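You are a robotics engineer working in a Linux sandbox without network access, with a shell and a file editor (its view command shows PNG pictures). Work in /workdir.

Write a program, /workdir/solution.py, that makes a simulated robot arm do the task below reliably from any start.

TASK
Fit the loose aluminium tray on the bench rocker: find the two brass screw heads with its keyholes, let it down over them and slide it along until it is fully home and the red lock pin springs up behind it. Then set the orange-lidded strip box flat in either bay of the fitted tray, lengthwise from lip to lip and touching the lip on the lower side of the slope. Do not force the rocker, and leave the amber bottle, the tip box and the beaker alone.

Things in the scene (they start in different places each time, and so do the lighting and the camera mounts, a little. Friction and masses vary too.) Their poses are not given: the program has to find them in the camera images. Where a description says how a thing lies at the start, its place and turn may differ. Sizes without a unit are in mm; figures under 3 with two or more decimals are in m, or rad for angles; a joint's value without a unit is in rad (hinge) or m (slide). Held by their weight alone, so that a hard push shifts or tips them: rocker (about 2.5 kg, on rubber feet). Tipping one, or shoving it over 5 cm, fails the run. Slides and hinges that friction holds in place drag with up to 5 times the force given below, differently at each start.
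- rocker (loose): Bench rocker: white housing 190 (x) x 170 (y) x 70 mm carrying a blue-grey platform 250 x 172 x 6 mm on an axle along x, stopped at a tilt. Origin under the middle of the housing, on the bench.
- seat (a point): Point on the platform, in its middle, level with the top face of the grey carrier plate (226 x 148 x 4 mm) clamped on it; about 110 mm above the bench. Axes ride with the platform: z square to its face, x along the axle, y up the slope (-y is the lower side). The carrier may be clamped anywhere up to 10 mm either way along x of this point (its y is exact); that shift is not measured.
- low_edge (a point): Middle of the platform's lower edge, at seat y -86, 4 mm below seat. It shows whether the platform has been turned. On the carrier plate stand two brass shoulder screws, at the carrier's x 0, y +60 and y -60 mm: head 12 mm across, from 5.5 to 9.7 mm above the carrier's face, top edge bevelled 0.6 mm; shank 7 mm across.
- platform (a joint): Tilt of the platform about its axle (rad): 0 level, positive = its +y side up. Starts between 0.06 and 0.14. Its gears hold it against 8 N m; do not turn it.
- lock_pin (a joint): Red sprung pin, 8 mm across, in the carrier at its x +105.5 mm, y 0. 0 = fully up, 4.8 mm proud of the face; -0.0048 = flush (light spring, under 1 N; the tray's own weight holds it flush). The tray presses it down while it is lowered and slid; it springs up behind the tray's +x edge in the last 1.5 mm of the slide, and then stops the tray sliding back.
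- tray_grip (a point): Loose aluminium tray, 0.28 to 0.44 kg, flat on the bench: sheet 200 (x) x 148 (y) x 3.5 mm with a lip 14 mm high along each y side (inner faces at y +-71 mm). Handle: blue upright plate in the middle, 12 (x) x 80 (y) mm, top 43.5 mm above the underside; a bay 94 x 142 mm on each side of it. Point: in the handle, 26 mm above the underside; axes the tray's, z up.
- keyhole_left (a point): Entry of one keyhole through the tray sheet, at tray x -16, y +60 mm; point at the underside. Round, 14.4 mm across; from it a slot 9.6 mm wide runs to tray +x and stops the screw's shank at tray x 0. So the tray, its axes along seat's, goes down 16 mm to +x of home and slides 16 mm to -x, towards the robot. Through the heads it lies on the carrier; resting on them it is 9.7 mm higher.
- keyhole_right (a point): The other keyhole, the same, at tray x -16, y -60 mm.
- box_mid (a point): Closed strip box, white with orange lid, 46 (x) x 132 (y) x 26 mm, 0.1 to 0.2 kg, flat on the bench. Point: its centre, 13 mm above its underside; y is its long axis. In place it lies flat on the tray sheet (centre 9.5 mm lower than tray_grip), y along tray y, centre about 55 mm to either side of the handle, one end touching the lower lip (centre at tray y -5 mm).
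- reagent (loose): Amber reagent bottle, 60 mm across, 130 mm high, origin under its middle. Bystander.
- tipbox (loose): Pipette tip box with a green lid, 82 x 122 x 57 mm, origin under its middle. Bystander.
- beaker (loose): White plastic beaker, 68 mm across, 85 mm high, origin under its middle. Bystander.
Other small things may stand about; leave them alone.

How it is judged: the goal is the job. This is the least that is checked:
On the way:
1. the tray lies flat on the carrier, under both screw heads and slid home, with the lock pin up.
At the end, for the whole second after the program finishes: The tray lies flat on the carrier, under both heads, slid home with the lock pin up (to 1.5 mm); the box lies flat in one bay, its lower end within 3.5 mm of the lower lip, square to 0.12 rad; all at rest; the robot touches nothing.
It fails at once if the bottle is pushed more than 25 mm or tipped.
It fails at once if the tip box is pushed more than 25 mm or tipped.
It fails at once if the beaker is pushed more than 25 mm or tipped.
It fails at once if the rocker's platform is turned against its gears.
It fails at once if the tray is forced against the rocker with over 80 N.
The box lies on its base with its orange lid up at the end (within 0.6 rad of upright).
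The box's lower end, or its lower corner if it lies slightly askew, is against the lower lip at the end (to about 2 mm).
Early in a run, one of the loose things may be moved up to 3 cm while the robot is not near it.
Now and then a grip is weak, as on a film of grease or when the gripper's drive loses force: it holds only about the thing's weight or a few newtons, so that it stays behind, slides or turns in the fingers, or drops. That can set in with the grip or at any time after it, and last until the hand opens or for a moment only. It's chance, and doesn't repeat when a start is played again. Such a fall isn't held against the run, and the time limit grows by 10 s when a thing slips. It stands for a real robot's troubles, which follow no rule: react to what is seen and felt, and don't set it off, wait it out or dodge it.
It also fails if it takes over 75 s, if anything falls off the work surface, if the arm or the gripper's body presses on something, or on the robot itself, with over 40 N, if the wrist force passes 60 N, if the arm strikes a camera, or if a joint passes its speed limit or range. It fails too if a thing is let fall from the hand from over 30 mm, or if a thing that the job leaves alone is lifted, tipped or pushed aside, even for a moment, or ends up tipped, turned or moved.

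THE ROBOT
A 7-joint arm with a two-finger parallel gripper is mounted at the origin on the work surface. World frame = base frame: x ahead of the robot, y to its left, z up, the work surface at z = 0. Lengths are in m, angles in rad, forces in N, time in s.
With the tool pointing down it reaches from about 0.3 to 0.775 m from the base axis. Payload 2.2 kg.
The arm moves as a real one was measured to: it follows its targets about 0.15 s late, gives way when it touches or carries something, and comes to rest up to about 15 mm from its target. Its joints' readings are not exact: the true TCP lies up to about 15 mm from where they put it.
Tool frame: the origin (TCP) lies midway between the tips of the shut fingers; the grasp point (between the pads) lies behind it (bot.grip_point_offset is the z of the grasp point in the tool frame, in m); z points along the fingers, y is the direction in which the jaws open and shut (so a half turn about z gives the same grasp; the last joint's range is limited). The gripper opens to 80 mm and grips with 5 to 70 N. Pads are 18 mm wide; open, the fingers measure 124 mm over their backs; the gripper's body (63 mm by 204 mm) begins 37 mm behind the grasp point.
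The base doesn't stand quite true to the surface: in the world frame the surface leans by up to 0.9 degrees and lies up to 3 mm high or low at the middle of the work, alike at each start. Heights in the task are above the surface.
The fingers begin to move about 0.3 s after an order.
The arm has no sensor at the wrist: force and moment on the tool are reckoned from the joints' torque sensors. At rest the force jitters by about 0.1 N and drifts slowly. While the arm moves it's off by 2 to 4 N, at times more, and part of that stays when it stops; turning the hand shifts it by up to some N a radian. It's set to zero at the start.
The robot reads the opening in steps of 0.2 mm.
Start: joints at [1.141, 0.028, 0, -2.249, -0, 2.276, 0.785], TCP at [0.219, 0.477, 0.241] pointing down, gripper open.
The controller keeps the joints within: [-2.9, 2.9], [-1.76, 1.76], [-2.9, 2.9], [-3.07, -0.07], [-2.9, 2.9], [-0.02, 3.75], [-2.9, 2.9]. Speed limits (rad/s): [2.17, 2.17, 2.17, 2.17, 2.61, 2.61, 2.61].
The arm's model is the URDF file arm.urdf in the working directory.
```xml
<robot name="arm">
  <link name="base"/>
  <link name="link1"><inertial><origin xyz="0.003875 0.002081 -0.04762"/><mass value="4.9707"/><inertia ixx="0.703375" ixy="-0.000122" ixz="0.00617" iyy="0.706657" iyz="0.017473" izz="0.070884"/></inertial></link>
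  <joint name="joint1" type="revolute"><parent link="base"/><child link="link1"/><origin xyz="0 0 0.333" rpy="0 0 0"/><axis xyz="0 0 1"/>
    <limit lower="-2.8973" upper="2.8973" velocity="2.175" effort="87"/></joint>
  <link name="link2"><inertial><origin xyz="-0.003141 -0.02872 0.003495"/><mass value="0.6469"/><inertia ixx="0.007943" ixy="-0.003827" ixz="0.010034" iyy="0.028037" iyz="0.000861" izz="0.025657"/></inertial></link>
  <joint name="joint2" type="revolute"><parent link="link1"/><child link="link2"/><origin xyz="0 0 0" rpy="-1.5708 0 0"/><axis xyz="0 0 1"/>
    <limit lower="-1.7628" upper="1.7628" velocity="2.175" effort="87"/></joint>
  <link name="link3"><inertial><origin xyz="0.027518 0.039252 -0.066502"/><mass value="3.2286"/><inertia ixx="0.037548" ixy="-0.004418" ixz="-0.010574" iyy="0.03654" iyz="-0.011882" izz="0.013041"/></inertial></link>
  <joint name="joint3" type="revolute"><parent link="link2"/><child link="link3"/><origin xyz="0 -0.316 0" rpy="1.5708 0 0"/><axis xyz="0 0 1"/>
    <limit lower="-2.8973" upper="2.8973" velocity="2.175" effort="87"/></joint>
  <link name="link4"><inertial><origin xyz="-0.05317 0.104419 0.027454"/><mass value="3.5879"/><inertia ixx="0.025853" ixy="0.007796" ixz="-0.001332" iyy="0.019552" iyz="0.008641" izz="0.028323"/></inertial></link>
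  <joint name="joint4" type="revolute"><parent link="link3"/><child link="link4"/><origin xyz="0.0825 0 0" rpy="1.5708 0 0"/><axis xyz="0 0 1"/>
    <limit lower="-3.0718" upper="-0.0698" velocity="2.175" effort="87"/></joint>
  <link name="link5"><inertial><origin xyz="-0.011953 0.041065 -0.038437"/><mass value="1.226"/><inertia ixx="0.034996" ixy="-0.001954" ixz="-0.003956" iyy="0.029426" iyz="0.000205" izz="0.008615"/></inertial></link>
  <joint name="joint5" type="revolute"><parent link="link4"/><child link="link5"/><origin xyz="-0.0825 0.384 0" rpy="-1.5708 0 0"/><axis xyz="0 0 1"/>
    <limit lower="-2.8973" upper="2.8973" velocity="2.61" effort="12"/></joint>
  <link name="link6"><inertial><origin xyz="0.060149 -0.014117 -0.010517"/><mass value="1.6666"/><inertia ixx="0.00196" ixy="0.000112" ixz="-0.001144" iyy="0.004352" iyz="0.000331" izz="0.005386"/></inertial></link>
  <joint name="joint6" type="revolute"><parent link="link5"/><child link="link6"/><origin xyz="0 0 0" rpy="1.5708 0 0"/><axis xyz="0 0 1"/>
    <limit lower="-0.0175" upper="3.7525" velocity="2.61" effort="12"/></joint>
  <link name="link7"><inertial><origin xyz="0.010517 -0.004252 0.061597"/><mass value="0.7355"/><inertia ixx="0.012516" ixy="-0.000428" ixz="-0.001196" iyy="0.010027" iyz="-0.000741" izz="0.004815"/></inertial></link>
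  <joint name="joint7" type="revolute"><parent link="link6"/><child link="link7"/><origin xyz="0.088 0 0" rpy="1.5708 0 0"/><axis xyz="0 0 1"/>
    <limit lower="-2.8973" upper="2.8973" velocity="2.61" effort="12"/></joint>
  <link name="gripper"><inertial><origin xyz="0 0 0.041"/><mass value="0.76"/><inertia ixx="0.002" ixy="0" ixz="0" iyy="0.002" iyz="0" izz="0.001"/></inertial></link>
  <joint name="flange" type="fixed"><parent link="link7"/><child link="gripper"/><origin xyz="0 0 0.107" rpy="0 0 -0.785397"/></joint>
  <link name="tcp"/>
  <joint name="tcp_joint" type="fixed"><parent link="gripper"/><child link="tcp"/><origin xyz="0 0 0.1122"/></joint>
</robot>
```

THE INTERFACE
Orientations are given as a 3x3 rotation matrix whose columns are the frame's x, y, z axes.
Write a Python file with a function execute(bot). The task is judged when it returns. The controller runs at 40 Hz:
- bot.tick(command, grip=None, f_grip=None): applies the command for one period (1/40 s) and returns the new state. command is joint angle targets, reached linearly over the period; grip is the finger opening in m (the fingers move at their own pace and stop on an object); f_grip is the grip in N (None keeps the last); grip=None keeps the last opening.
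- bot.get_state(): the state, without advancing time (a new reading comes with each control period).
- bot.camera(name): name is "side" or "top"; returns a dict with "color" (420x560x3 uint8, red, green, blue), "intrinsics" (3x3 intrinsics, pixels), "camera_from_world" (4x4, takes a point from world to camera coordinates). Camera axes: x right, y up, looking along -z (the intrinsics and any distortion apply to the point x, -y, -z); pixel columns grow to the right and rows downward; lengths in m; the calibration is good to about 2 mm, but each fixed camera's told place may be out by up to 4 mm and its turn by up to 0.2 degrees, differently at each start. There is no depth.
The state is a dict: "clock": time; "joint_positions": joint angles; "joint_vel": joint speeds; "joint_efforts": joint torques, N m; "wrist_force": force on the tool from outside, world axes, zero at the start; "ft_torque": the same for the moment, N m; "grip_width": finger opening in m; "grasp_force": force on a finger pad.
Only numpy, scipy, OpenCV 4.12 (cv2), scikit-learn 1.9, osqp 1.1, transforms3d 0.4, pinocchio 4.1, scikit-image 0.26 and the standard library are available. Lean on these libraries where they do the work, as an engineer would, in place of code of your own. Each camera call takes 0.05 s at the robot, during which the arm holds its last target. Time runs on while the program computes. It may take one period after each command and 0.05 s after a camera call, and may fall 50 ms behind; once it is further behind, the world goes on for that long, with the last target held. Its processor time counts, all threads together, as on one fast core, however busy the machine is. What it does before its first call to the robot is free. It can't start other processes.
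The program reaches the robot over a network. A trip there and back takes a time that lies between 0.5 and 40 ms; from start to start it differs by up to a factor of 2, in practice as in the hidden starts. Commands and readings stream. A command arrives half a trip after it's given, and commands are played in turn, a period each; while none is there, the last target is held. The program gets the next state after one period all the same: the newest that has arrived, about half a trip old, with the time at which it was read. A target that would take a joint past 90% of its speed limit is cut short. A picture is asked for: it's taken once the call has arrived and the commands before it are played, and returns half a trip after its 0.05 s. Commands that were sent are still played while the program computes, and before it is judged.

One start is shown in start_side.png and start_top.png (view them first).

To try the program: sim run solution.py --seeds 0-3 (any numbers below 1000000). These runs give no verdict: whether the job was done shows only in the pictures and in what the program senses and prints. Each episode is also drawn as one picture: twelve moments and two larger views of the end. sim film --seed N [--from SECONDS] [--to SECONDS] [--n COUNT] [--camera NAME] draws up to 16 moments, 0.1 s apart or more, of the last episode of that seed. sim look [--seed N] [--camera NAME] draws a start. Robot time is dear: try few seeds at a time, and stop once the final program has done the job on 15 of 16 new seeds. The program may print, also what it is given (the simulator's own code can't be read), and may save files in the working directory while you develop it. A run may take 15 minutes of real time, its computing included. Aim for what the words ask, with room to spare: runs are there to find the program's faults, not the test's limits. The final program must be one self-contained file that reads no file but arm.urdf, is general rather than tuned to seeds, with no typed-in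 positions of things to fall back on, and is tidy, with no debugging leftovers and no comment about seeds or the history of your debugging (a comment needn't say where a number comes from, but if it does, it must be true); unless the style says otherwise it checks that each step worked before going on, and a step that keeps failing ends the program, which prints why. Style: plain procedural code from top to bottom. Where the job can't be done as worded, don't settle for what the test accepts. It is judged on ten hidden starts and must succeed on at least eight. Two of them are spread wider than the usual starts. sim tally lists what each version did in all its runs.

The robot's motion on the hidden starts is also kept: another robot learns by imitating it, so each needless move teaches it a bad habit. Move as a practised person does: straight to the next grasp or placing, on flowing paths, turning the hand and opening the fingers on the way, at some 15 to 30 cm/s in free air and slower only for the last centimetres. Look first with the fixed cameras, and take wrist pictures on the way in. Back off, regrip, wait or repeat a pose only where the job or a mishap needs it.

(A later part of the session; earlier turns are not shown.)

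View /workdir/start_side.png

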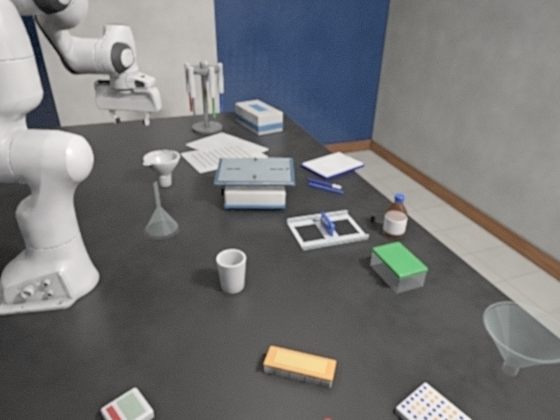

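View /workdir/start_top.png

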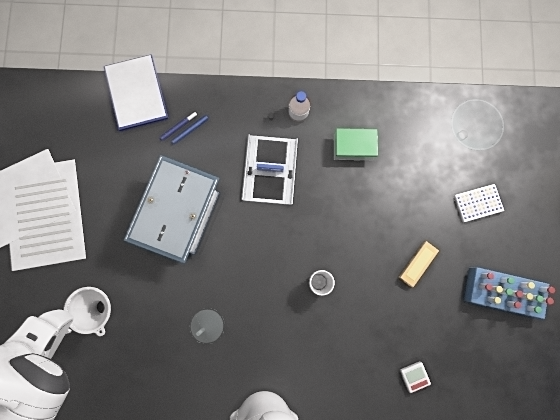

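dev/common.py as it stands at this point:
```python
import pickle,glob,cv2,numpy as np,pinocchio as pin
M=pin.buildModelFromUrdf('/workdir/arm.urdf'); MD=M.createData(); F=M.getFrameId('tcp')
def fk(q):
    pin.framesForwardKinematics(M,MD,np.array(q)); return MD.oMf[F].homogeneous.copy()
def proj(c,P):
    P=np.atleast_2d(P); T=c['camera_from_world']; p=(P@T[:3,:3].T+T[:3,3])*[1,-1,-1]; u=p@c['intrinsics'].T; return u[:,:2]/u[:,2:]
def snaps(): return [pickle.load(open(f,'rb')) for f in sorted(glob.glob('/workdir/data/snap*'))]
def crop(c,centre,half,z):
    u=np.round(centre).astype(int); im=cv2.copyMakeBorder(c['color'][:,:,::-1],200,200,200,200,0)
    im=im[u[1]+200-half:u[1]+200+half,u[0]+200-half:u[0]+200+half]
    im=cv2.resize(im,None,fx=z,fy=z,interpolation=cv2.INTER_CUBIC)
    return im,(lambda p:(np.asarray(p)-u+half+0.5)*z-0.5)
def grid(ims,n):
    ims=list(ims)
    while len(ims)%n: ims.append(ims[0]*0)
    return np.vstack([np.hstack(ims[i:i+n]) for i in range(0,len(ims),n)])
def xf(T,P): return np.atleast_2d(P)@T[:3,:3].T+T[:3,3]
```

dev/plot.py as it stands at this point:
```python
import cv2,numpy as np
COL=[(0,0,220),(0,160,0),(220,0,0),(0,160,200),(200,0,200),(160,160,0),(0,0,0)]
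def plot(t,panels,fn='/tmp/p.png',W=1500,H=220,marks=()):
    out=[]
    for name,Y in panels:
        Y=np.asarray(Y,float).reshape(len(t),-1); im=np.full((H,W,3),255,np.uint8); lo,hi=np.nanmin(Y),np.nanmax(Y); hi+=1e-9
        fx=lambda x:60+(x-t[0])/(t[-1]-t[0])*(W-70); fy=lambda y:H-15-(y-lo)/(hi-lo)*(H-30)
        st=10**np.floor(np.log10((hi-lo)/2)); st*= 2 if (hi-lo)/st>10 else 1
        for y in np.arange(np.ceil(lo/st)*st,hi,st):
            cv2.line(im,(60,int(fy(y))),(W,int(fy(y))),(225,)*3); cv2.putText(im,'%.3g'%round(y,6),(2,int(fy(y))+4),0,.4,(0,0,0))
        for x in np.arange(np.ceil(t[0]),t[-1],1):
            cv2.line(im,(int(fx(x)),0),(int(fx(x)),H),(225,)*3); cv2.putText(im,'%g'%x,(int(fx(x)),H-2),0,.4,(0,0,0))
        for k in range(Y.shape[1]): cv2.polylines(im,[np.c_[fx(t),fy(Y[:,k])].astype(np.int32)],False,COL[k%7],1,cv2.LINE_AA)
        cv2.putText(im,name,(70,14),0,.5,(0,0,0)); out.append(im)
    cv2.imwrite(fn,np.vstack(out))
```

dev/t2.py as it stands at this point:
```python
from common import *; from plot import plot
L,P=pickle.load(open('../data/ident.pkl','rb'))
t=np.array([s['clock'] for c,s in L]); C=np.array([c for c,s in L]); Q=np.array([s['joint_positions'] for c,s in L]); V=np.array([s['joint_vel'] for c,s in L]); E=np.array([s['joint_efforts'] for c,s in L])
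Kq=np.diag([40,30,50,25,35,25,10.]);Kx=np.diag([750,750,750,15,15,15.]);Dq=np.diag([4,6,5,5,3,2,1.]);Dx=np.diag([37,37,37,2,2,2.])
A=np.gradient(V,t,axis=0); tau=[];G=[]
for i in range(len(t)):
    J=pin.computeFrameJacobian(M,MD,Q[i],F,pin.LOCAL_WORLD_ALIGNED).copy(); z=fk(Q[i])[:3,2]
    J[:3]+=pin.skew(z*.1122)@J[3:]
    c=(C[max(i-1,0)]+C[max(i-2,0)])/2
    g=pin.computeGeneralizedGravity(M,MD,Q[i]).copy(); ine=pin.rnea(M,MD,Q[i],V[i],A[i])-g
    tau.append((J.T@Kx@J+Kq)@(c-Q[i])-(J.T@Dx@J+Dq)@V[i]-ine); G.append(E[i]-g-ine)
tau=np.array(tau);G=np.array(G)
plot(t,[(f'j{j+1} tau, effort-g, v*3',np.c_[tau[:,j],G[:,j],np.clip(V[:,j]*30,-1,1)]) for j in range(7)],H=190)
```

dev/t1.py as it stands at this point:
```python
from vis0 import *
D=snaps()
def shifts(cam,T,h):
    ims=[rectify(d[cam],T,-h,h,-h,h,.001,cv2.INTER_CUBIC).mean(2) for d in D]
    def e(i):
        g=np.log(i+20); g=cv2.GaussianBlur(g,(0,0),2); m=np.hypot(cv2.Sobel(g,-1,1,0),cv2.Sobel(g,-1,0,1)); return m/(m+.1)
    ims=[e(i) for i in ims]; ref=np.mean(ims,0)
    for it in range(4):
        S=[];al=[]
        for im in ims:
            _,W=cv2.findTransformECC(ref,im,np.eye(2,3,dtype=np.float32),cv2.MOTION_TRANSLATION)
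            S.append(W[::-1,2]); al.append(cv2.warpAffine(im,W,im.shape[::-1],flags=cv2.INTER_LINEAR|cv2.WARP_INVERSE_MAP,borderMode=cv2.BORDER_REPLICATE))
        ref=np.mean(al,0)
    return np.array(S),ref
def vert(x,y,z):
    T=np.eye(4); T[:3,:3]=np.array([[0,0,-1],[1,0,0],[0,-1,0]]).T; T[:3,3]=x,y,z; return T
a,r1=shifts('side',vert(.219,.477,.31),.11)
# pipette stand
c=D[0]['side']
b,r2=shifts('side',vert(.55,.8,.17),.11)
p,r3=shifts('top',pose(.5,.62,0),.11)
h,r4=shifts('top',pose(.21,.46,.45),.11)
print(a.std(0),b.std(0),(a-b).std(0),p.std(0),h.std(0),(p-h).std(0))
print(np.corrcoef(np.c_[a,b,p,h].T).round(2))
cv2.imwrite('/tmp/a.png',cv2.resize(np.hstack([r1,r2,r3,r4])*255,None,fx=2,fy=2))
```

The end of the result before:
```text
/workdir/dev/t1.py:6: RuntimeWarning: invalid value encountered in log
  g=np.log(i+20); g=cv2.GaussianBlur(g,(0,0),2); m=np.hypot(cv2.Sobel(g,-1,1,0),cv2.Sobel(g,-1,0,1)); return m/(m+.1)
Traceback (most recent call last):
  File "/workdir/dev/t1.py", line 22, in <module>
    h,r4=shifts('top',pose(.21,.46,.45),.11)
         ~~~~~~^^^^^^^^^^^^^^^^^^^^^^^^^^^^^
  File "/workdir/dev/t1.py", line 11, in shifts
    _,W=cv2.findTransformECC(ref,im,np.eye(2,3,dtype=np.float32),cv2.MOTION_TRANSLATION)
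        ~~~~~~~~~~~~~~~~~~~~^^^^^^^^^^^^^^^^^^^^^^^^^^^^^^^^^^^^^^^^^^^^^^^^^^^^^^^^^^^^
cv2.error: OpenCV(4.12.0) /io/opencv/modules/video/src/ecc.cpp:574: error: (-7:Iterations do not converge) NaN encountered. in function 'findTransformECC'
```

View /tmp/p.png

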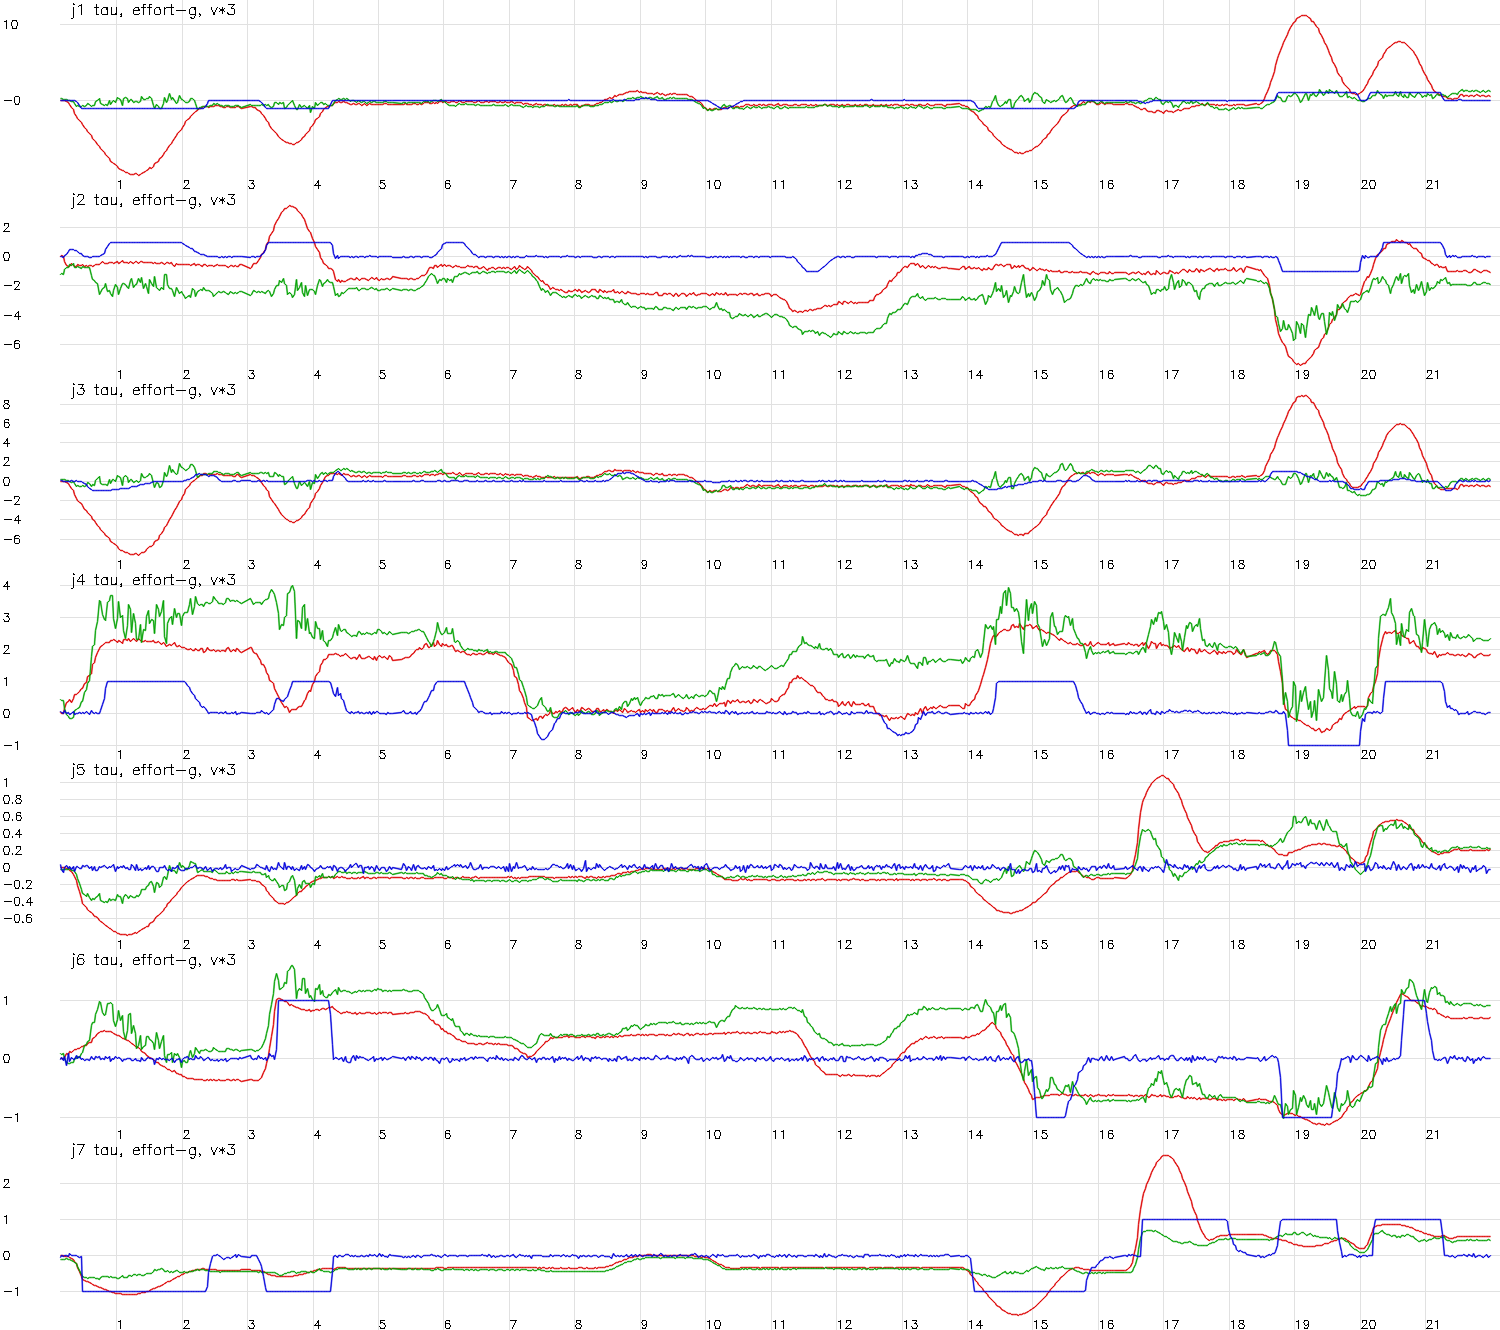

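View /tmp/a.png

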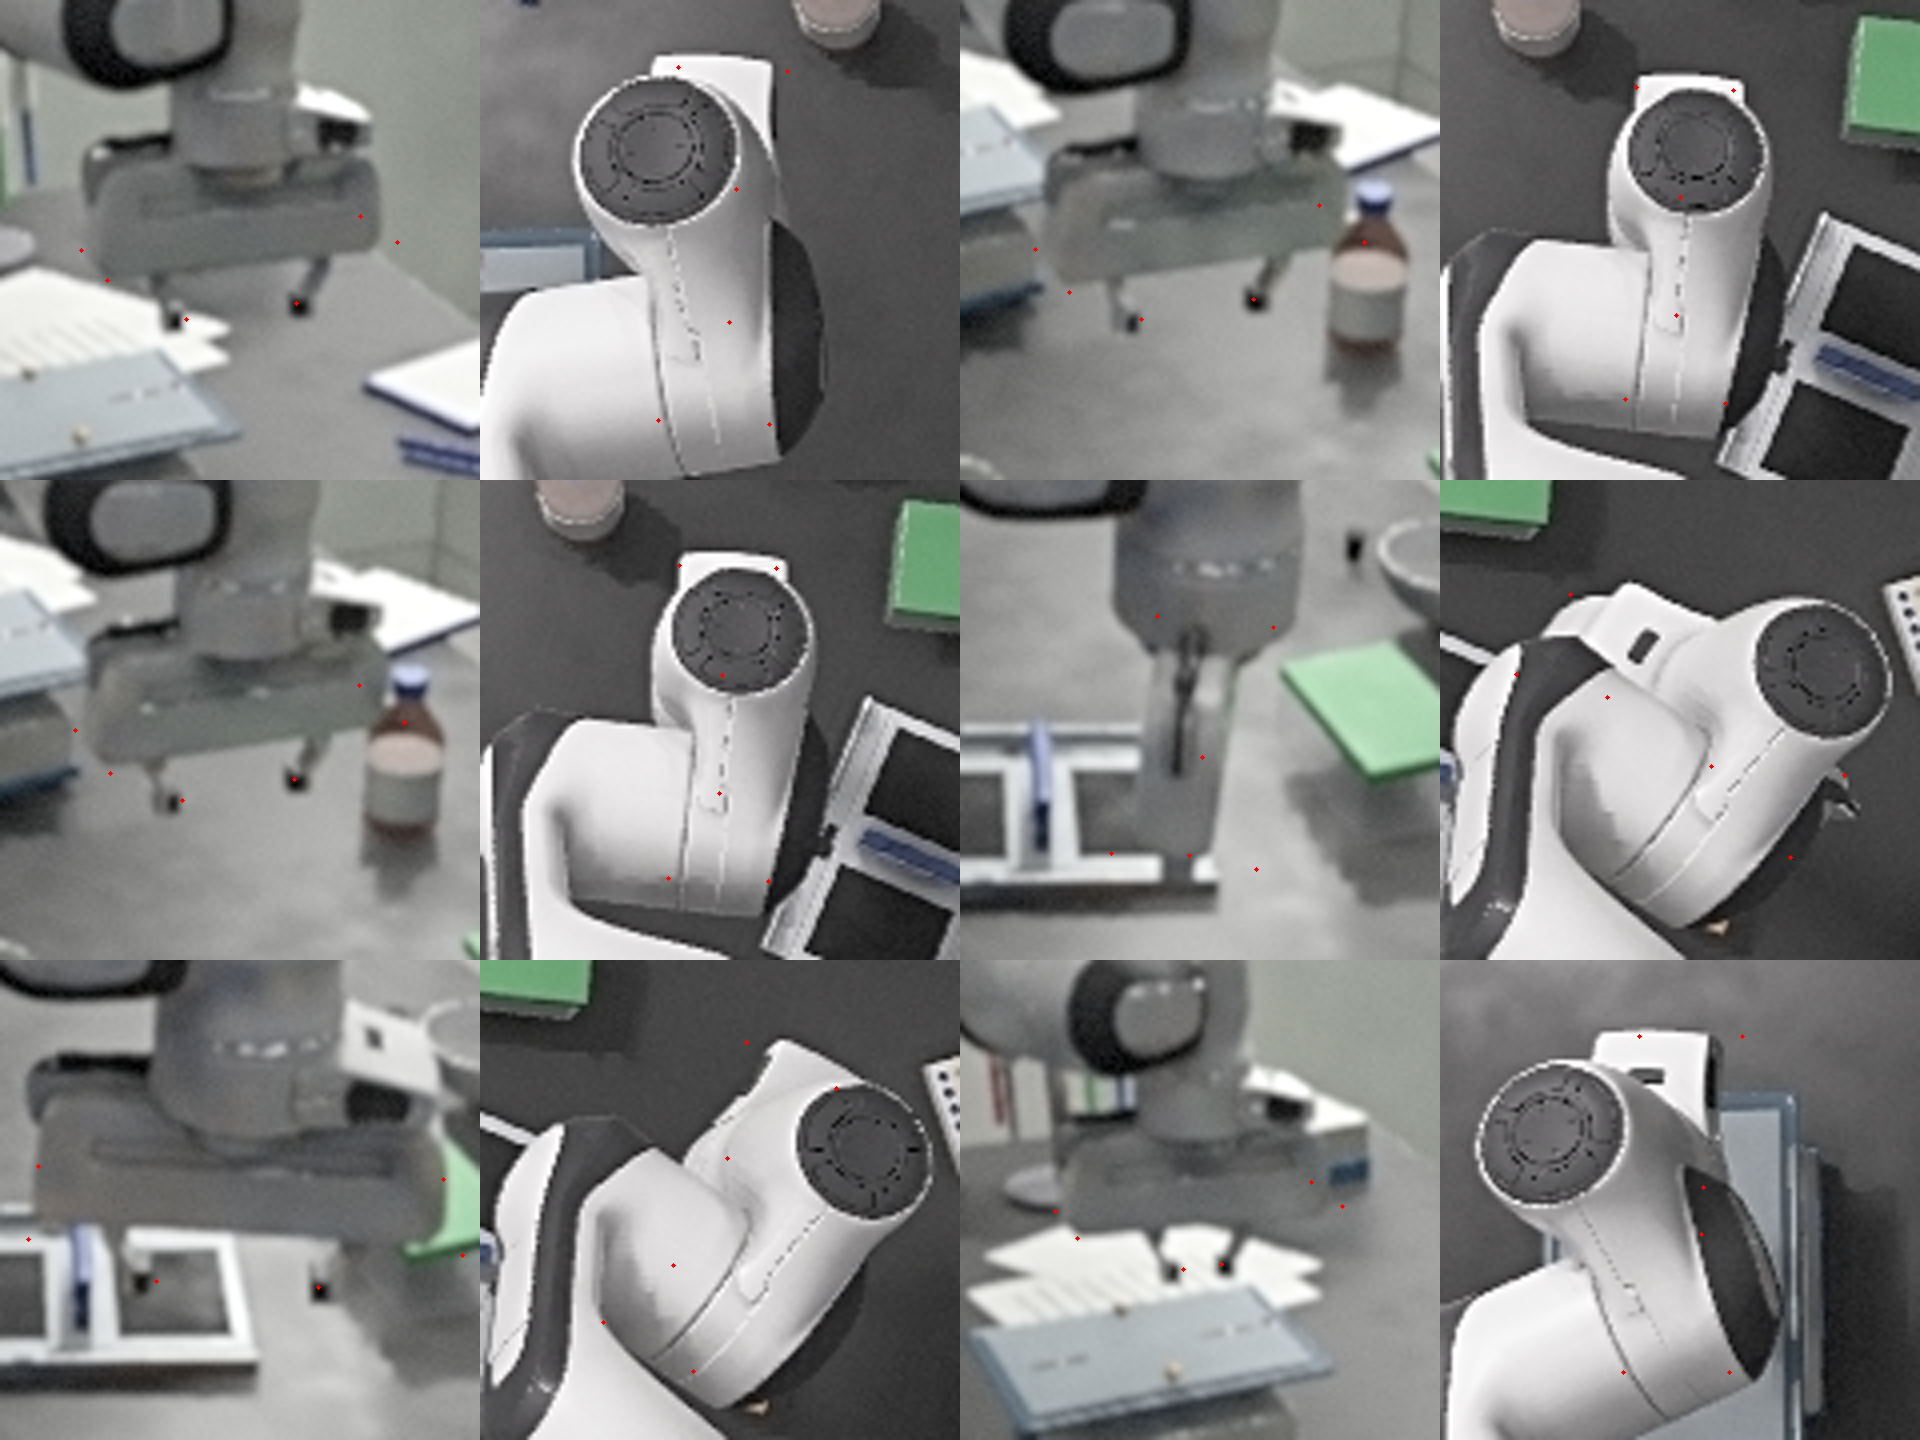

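```bash
cd /workdir/dev; sed -i 's/np.log(i+20)/np.log(i.clip(0)+20)/' t1.py; python t1.py 2>&1 | grep -v WARN
cat > t3.py <<'E'
from common import *; from plot import plot
from scipy.optimize import least_squares
L,P=pickle.load(open('../data/ident.pkl','rb'))
t=np.array([s['clock'] for c,s in L]); C=np.array([c for c,s in L]); Q=np.array([s['joint_positions'] for c,s in L]); V=np.array([s['joint_vel'] for c,s in L]); E=np.array([s['joint_efforts'] for c,s in L]); W=np.array([np.r_[s['wrist_force'],s['ft_torque']] for c,s in L])
Js=np.array([pin.computeFrameJacobian(M,MD,q,F,pin.LOCAL_WORLD_ALIGNED).copy() for q in Q]); Z=np.array([pin.skew(fk(q)[:3,2]) for q in Q])
g=np.array([pin.computeGeneralizedGravity(M,MD,q).copy() for q in Q])
Y=E-g+np.einsum('nij,ni->nj',Js,W)
A=np.gradient(V,t,axis=0); ine=np.array([pin.rnea(M,MD,q,v,a).copy() for q,v,a in zip(Q,V,A)])-g
def model(p):
    J=Js.copy(); J[:,:3]+=p[19]*Z@Js[:,3:]
    c=np.array([np.interp(t-p[18],t,C[:,j]) for j in range(7)]).T; e=c-Q
    kx=np.repeat(p[14:16],3); dx=np.repeat(p[16:18],3)
    w=kx*np.einsum('nij,nj->ni',J,e)-dx*np.einsum('nij,nj->ni',J,V)
    return np.einsum('nij,ni->nj',J,w)+p[:7]*e-p[7:14]*V+p[20:27]
p0=np.r_[40,30,50,25,35,25,10,4,6,5,5,3,2,1,750,15,37,2,.05,.11,np.zeros(7)]
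r=least_squares(lambda p:(model(p)-Y).ravel(),p0,x_scale=abs(p0)+.1,loss='soft_l1',f_scale=.1); print(r.x.round(3),(model(r.x)-Y).std(0))
m=model(r.x)-r.x[20:27]
plot(t,[(f'j{j+1} tau, effort-g, v*3',np.c_[m[:,j]-ine[:,j],Y[:,j]-ine[:,j],np.clip(V[:,j]*30,-1,1)]) for j in range(7)],H=190)
for j in range(7):
    k=abs(V[:,j])>.02
    if k.sum()>10: print(j+1,np.linalg.lstsq(np.c_[np.sign(V[k,j]),V[k,j],np.ones(k.sum()),A[k,j]],(m-ine)[k,j],rcond=None)[0].round(2))
E
python t3.py
```

View /tmp/p.png

View /tmp/a.png

```text
[3.360739  2.4082654] [4.6563487 3.2946002] [1.6923466 1.5961756] [3.2145972 3.1274986] [2.543546  2.8304687] [1.2690957 1.4113724]
[[ 1.    0.07  0.96  0.04 -0.13  0.04 -0.12  0.16]
 [ 0.07  1.    0.14  0.89 -0.29 -0.01 -0.22 -0.03]
 [ 0.96  0.14  1.    0.1  -0.23 -0.03 -0.19  0.07]
 [ 0.04  0.89  0.1   1.   -0.31 -0.05 -0.27 -0.1 ]
 [-0.13 -0.29 -0.23 -0.31  1.    0.05  0.93  0.12]
 [ 0.04 -0.01 -0.03 -0.05  0.05  1.   -0.02  0.89]
 [-0.12 -0.22 -0.19 -0.27  0.93 -0.02  1.    0.08]
 [ 0.16 -0.03  0.07 -0.1   0.12  0.89  0.08  1.  ]]
[ 4.55180e+01  3.40100e+01  4.64390e+01  3.31100e+01  3.22131e+02
  2.18010e+01  1.18140e+01  4.28800e+00  6.07400e+00  1.06070e+01
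  5.42100e+00 -2.00460e+01  5.27000e-01  8.58000e-01  6.27555e+02
  1.26000e+01  1.90930e+01  1.45700e+00  1.00000e-01  1.25000e-01
 -1.42000e-01 -2.74000e-01 -1.08000e-01 -1.92000e-01 -8.60000e-02
 -7.70000e-02 -1.00000e-01] [0.17194825 0.1756978  0.15673388 0.15185105 0.09081612 0.12030202
 0.06259286]
1 [ 0.72 -0.62  0.02 -0.33]
2 [ 1.16  0.16 -1.66  0.01]
3 [  0.72 -21.52   0.07   0.25]
4 [ 0.89 -0.26  0.86  0.08]
6 [0.64 0.73 0.02 0.02]
7 [ 0.46  0.03  0.1  -0.  ]
```

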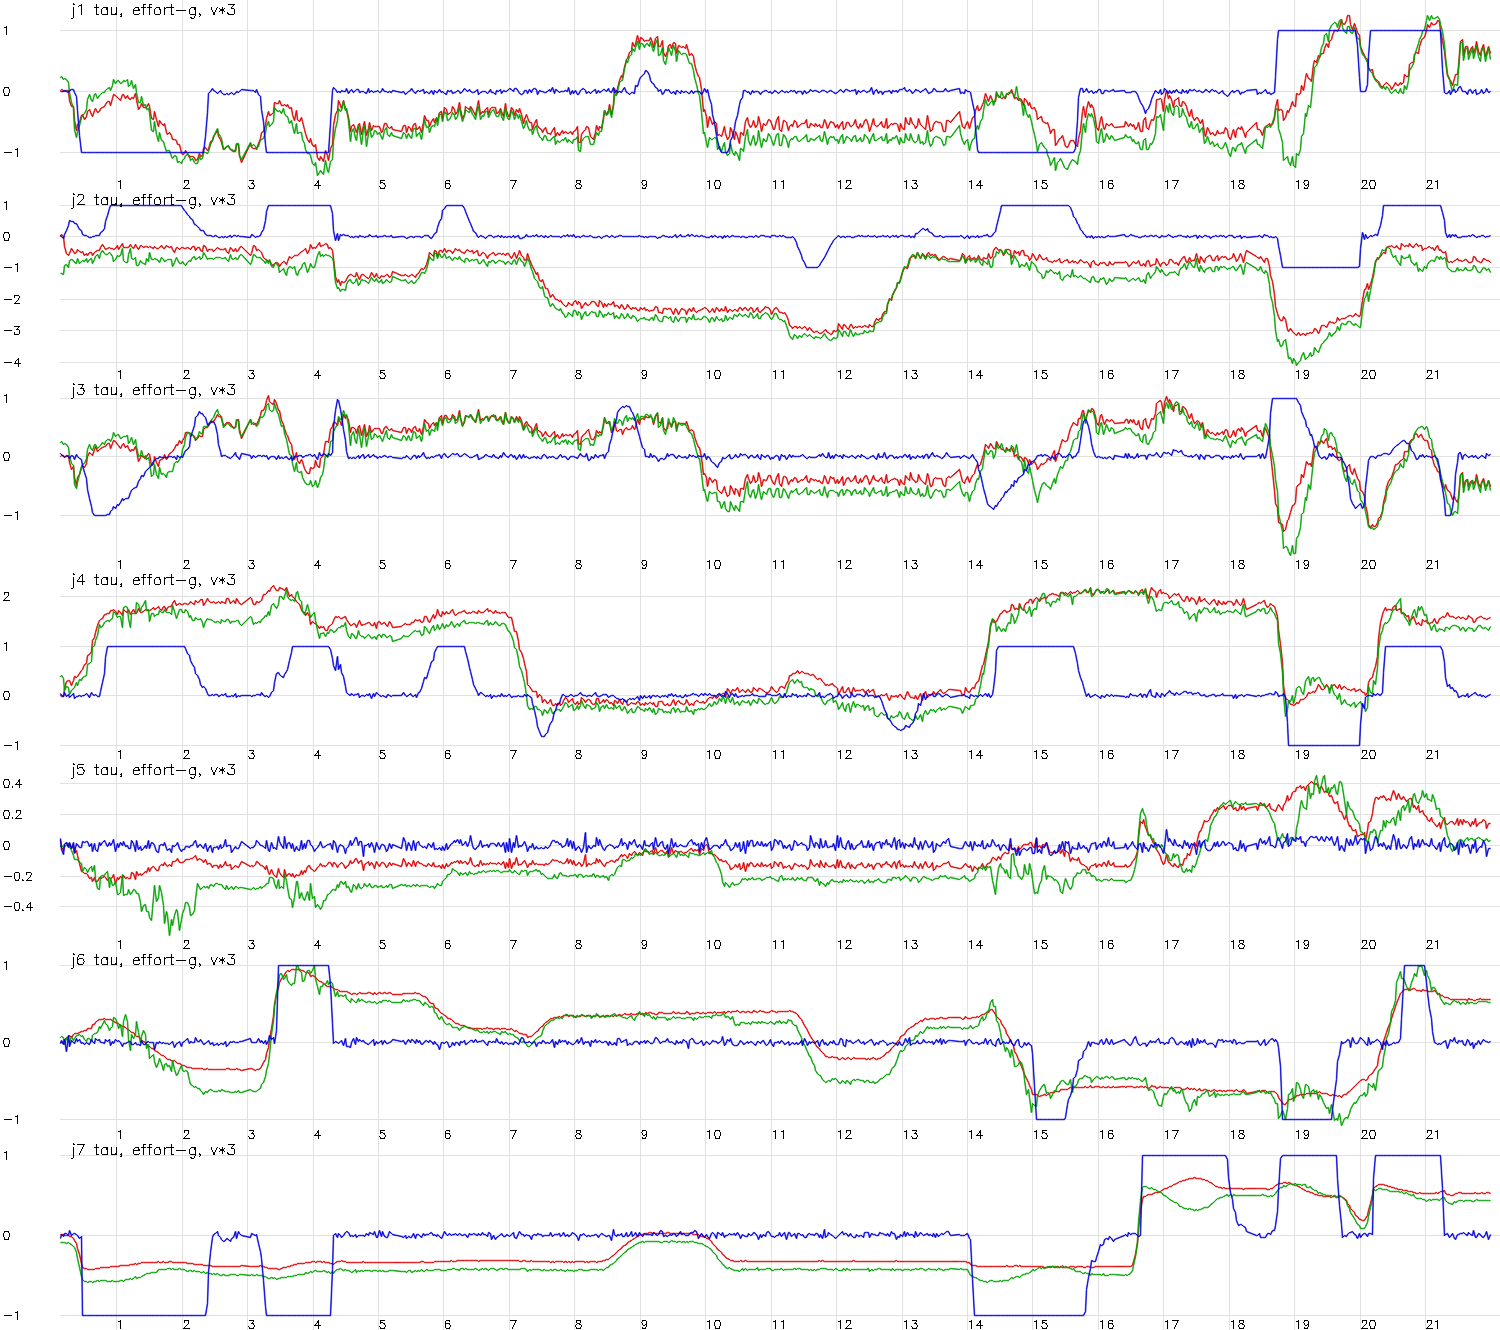

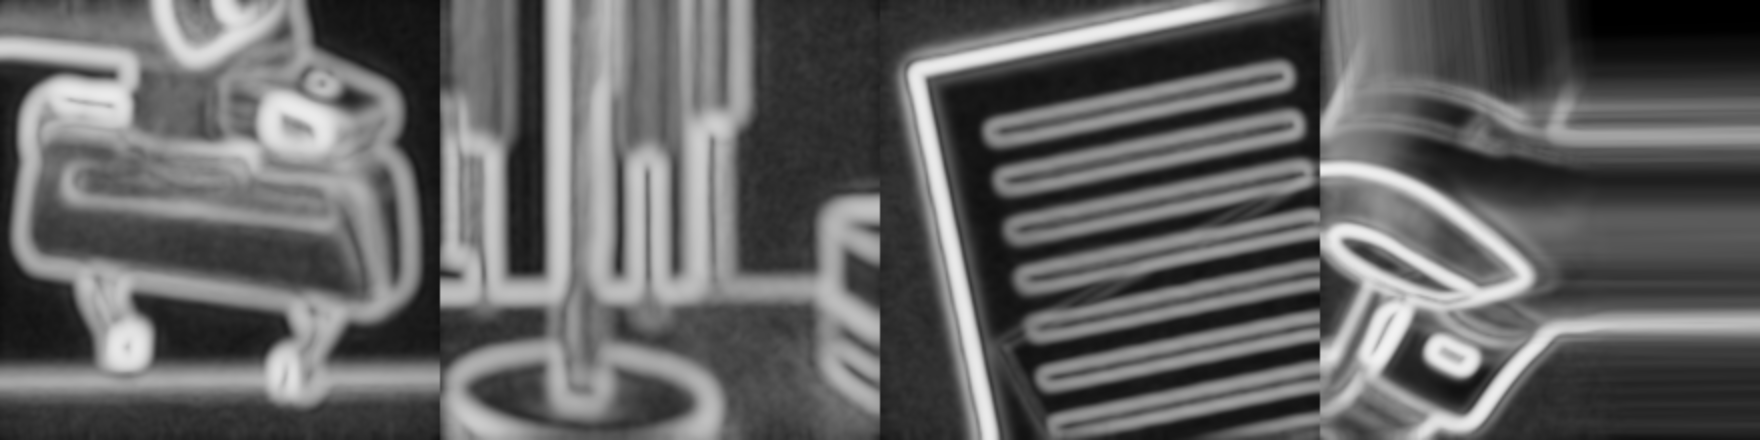

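```bash
cd /workdir/dev; cat > lsim.py <<'E'
"""local stand-in for the arm, from the identified model"""
from common import *
class Bot:
    grip_point_offset=-.0088
    def __init__(s,fs=1,delay=.09,load=3,ks=1):
        s.q=np.array([1.141,.028,0,-2.249,0,2.276,.785]); s.v=np.zeros(7); s.t=0; s.ct=[-1,0]; s.cc=[s.q.copy()]*2
        s.f=np.array([.8,1.16,.7,.9,.7,.7,.42])*fs; s.delay=delay; s.load=load; s.l=np.zeros(7); s.D=M.createData(); s.ks=ks; s.log=[]
    def get_state(s): return dict(clock=s.t,joint_positions=s.q.copy(),joint_vel=s.v.copy(),wrist_force=np.zeros(3),ft_torque=np.zeros(3),grip_width=.08,grasp_force=0)
    def tick(s,c,grip=None,f_grip=None):
        s.ct=s.ct[-12:]+[s.t+.025]; s.cc=s.cc[-12:]+[np.array(c)]; C=np.array(s.cc); h=.005
        J=pin.computeFrameJacobian(M,s.D,s.q,F,pin.LOCAL_WORLD_ALIGNED).copy(); Jt=J.copy(); J[:3]+=pin.skew(fk(s.q)[:3,2]*.1122)@J[3:]
        K=(J.T@np.diag([750]*3+[15]*3)@J+np.diag([40,30,50,25,35,25,10]))*s.ks; D=J.T@np.diag([37]*3+[2]*3)@J+np.diag([4,6,5,5,3,2,1])
        Mm=pin.crba(M,s.D,s.q).copy(); Mm=np.triu(Mm)+np.triu(Mm,1).T+np.eye(7)*.1; A=Mm+h*D; Ai=np.linalg.inv(A)
        for k in range(5):
            s.t+=h; cc=np.array([np.interp(s.t-s.delay,s.ct,C[:,j]) for j in range(7)])
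            v=Ai@(Mm@s.v+h*(K@(cc-s.q)-Jt[2]*s.load+s.l))
            for it in range(6):
                for j in range(7):
                    n=min(max(s.l[j]-v[j]/(h*Ai[j,j]),-s.f[j]),s.f[j]); v+=h*Ai[:,j]*(n-s.l[j]); s.l[j]=n
            s.v=v; s.q=s.q+h*v
        return s.get_state()
E
cat > tune.py <<'E'
from lsim import *; from plot import plot
import sys
sys.path.insert(0,'/workdir/dev')
def ik(T,q):
    q=q.copy()
    for i in range(3):
        A=fk(q); e=np.r_[T[:3,3]-A[:3,3],pin.log3(T[:3,:3]@A[:3,:3].T)]
        J=pin.computeFrameJacobian(M,MD,q,F,pin.LOCAL_WORLD_ALIGNED); J[:,2]=0
        q+=np.linalg.lstsq(J,e,rcond=None)[0]
    return q
def tool(x,y,z,yaw):
    T=np.eye(4); T[:3,:3]=pin.rpy.rpyToMatrix(0,0,yaw)@np.array([[0,1,0],[1,0,0],[0,0,-1.]]); T[:3,3]=x,y,z; return T
FR=np.array([.8,1.16,.7,.9,.7,.7,.42])
def run(bot,share,eps,ki,lp,show=False):
    q=bot.q.copy(); H=[q]*8; b=np.zeros(7); fr=np.zeros(7); s=bot.get_state(); T0=fk(q); L=[]; res=[]
    segs=[((.55,-.05,.15,0),2,0),((.55,-.05,.04,0),1,.3),((.55,-.05,.16,0),1,0),((.5,.22,.16,.3),1.4,.3),((.503,.218,.14,.3),.7,.2),((.503,.218,.125,.3),.7,.2),((.501,.22,.125,.3),.4,.3),((.485,.22,.125,.3),.8,.3)]
    for g,dur,hold in segs:
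        T1=tool(*g); n=int(dur*40)
        for i in range(1,n+1+int(hold*40)):
            u=min(i/n,1); u=u**3*(10-15*u+6*u*u); T=np.eye(4); T[:3,3]=T0[:3,3]+u*(T1[:3,3]-T0[:3,3]); T[:3,:3]=T0[:3,:3]@pin.exp3(u*pin.log3(T0[:3,:3].T@T1[:3,:3]))
            q=ik(T,q); H=H[1:]+[q]; qm=s['joint_positions']
            J=pin.computeFrameJacobian(M,MD,q,F,pin.LOCAL_WORLD_ALIGNED).copy(); Jt=J.copy(); J[:3]+=pin.skew(T[:3,2]*.1122)@J[3:]
            K=J.T@np.diag([750]*3+[15]*3)@J+np.diag([40,30,50,25,35,25,10])
            e=H[0]-qm; speed=np.linalg.norm(Jt[:3]@(q-H[0]))/.175
            b+=ki*.025*(K@e)/(1+(speed/.04)**2)
            fr+=lp*(share*FR*np.tanh((q-qm)/eps)-fr)
            s=bot.tick(q+np.linalg.solve(K,b+fr+Jt[2]*3))
            A=fk(s['joint_positions']); B=fk(H[1]); L.append(np.r_[s['clock'],(A-B)[:3,3]*1e3,pin.log3(A[:3,:3]@B[:3,:3].T)*1e3,fr])
        T0=T1
        if hold: res.append(np.linalg.norm((A-T1)[:3,3])*1e3)
    L=np.array(L)
    if show: plot(L[:,0],[('p',L[:,1:4].clip(-5,5)),('r',L[:,4:7].clip(-30,30)),('fr',L[:,7:])])
    return np.array(res)
if __name__=='__main__':
  for par in [(0,.001,3,.5),(.8,.0007,2,.5),(.8,.0007,3,.5),(.9,.001,2,.5),(.7,.0005,3,.5),(.8,.002,3,.5),(.8,.0007,1,.5)]:
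    print(par,[run(Bot(*k),*par).round(1) for k in [(1,.09,3),(.8,.11,4),(1.25,.08,2)]])
  run(Bot(1,.09,3.5),.8,.0007,2,.5,True)
E
python tune.py
```

View /tmp/p.png

```text
(0, 0.001, 3, 0.5) [array([1.5, 4.4, 1.5, 2.8, 1.8, 1.7]), array([2.2, 3.6, 2.6, 2.5, 1.8, 1.9]), array([1.4, 5.3, 1.6, 3.3, 2.2, 1.5])]
(0.8, 0.0007, 2, 0.5) [array([2.3, 1.6, 2. , 1.5, 1.1, 1.2]), array([2.9, 1.7, 2.7, 2. , 0.7, 1.5]), array([1.2, 1.3, 1.8, 1.5, 1.8, 0.9])]
(0.8, 0.0007, 3, 0.5) [array([2.6, 2.5, 2.4, 1.8, 0.3, 1.4]), array([3.1, 2.4, 2.9, 2.4, 1. , 1.9]), array([1.4, 2. , 1.9, 1.7, 0.9, 1.2])]
(0.9, 0.001, 2, 0.5) [array([2.3, 1.8, 2.1, 1.7, 1.1, 1.2]), array([2.5, 1.8, 2.9, 2.2, 1. , 1.5]), array([1.6, 1.4, 1.9, 1.5, 0.9, 0.9])]
(0.7, 0.0005, 3, 0.5) [array([2.3, 2.1, 2.4, 1.8, 1.2, 1.5]), array([3.2, 2. , 2.8, 2.3, 0.8, 1.9]), array([1.1, 2.3, 1.9, 1.7, 2.1, 1.1])]
(0.8, 0.002, 3, 0.5) [array([2.6, 2.6, 2.4, 1.9, 0.4, 1.5]), array([3.1, 2.4, 2.9, 2.6, 1.1, 2. ]), array([1.4, 2.2, 1.9, 1.8, 1.3, 1.2])]
(0.8, 0.0007, 1, 0.5) [array([2. , 0.6, 1.6, 1.3, 1.2, 0.6]), array([2.7, 1. , 2.3, 1.7, 0.8, 1.1]), array([1. , 0.8, 1.3, 1.1, 2. , 0.5])]
```

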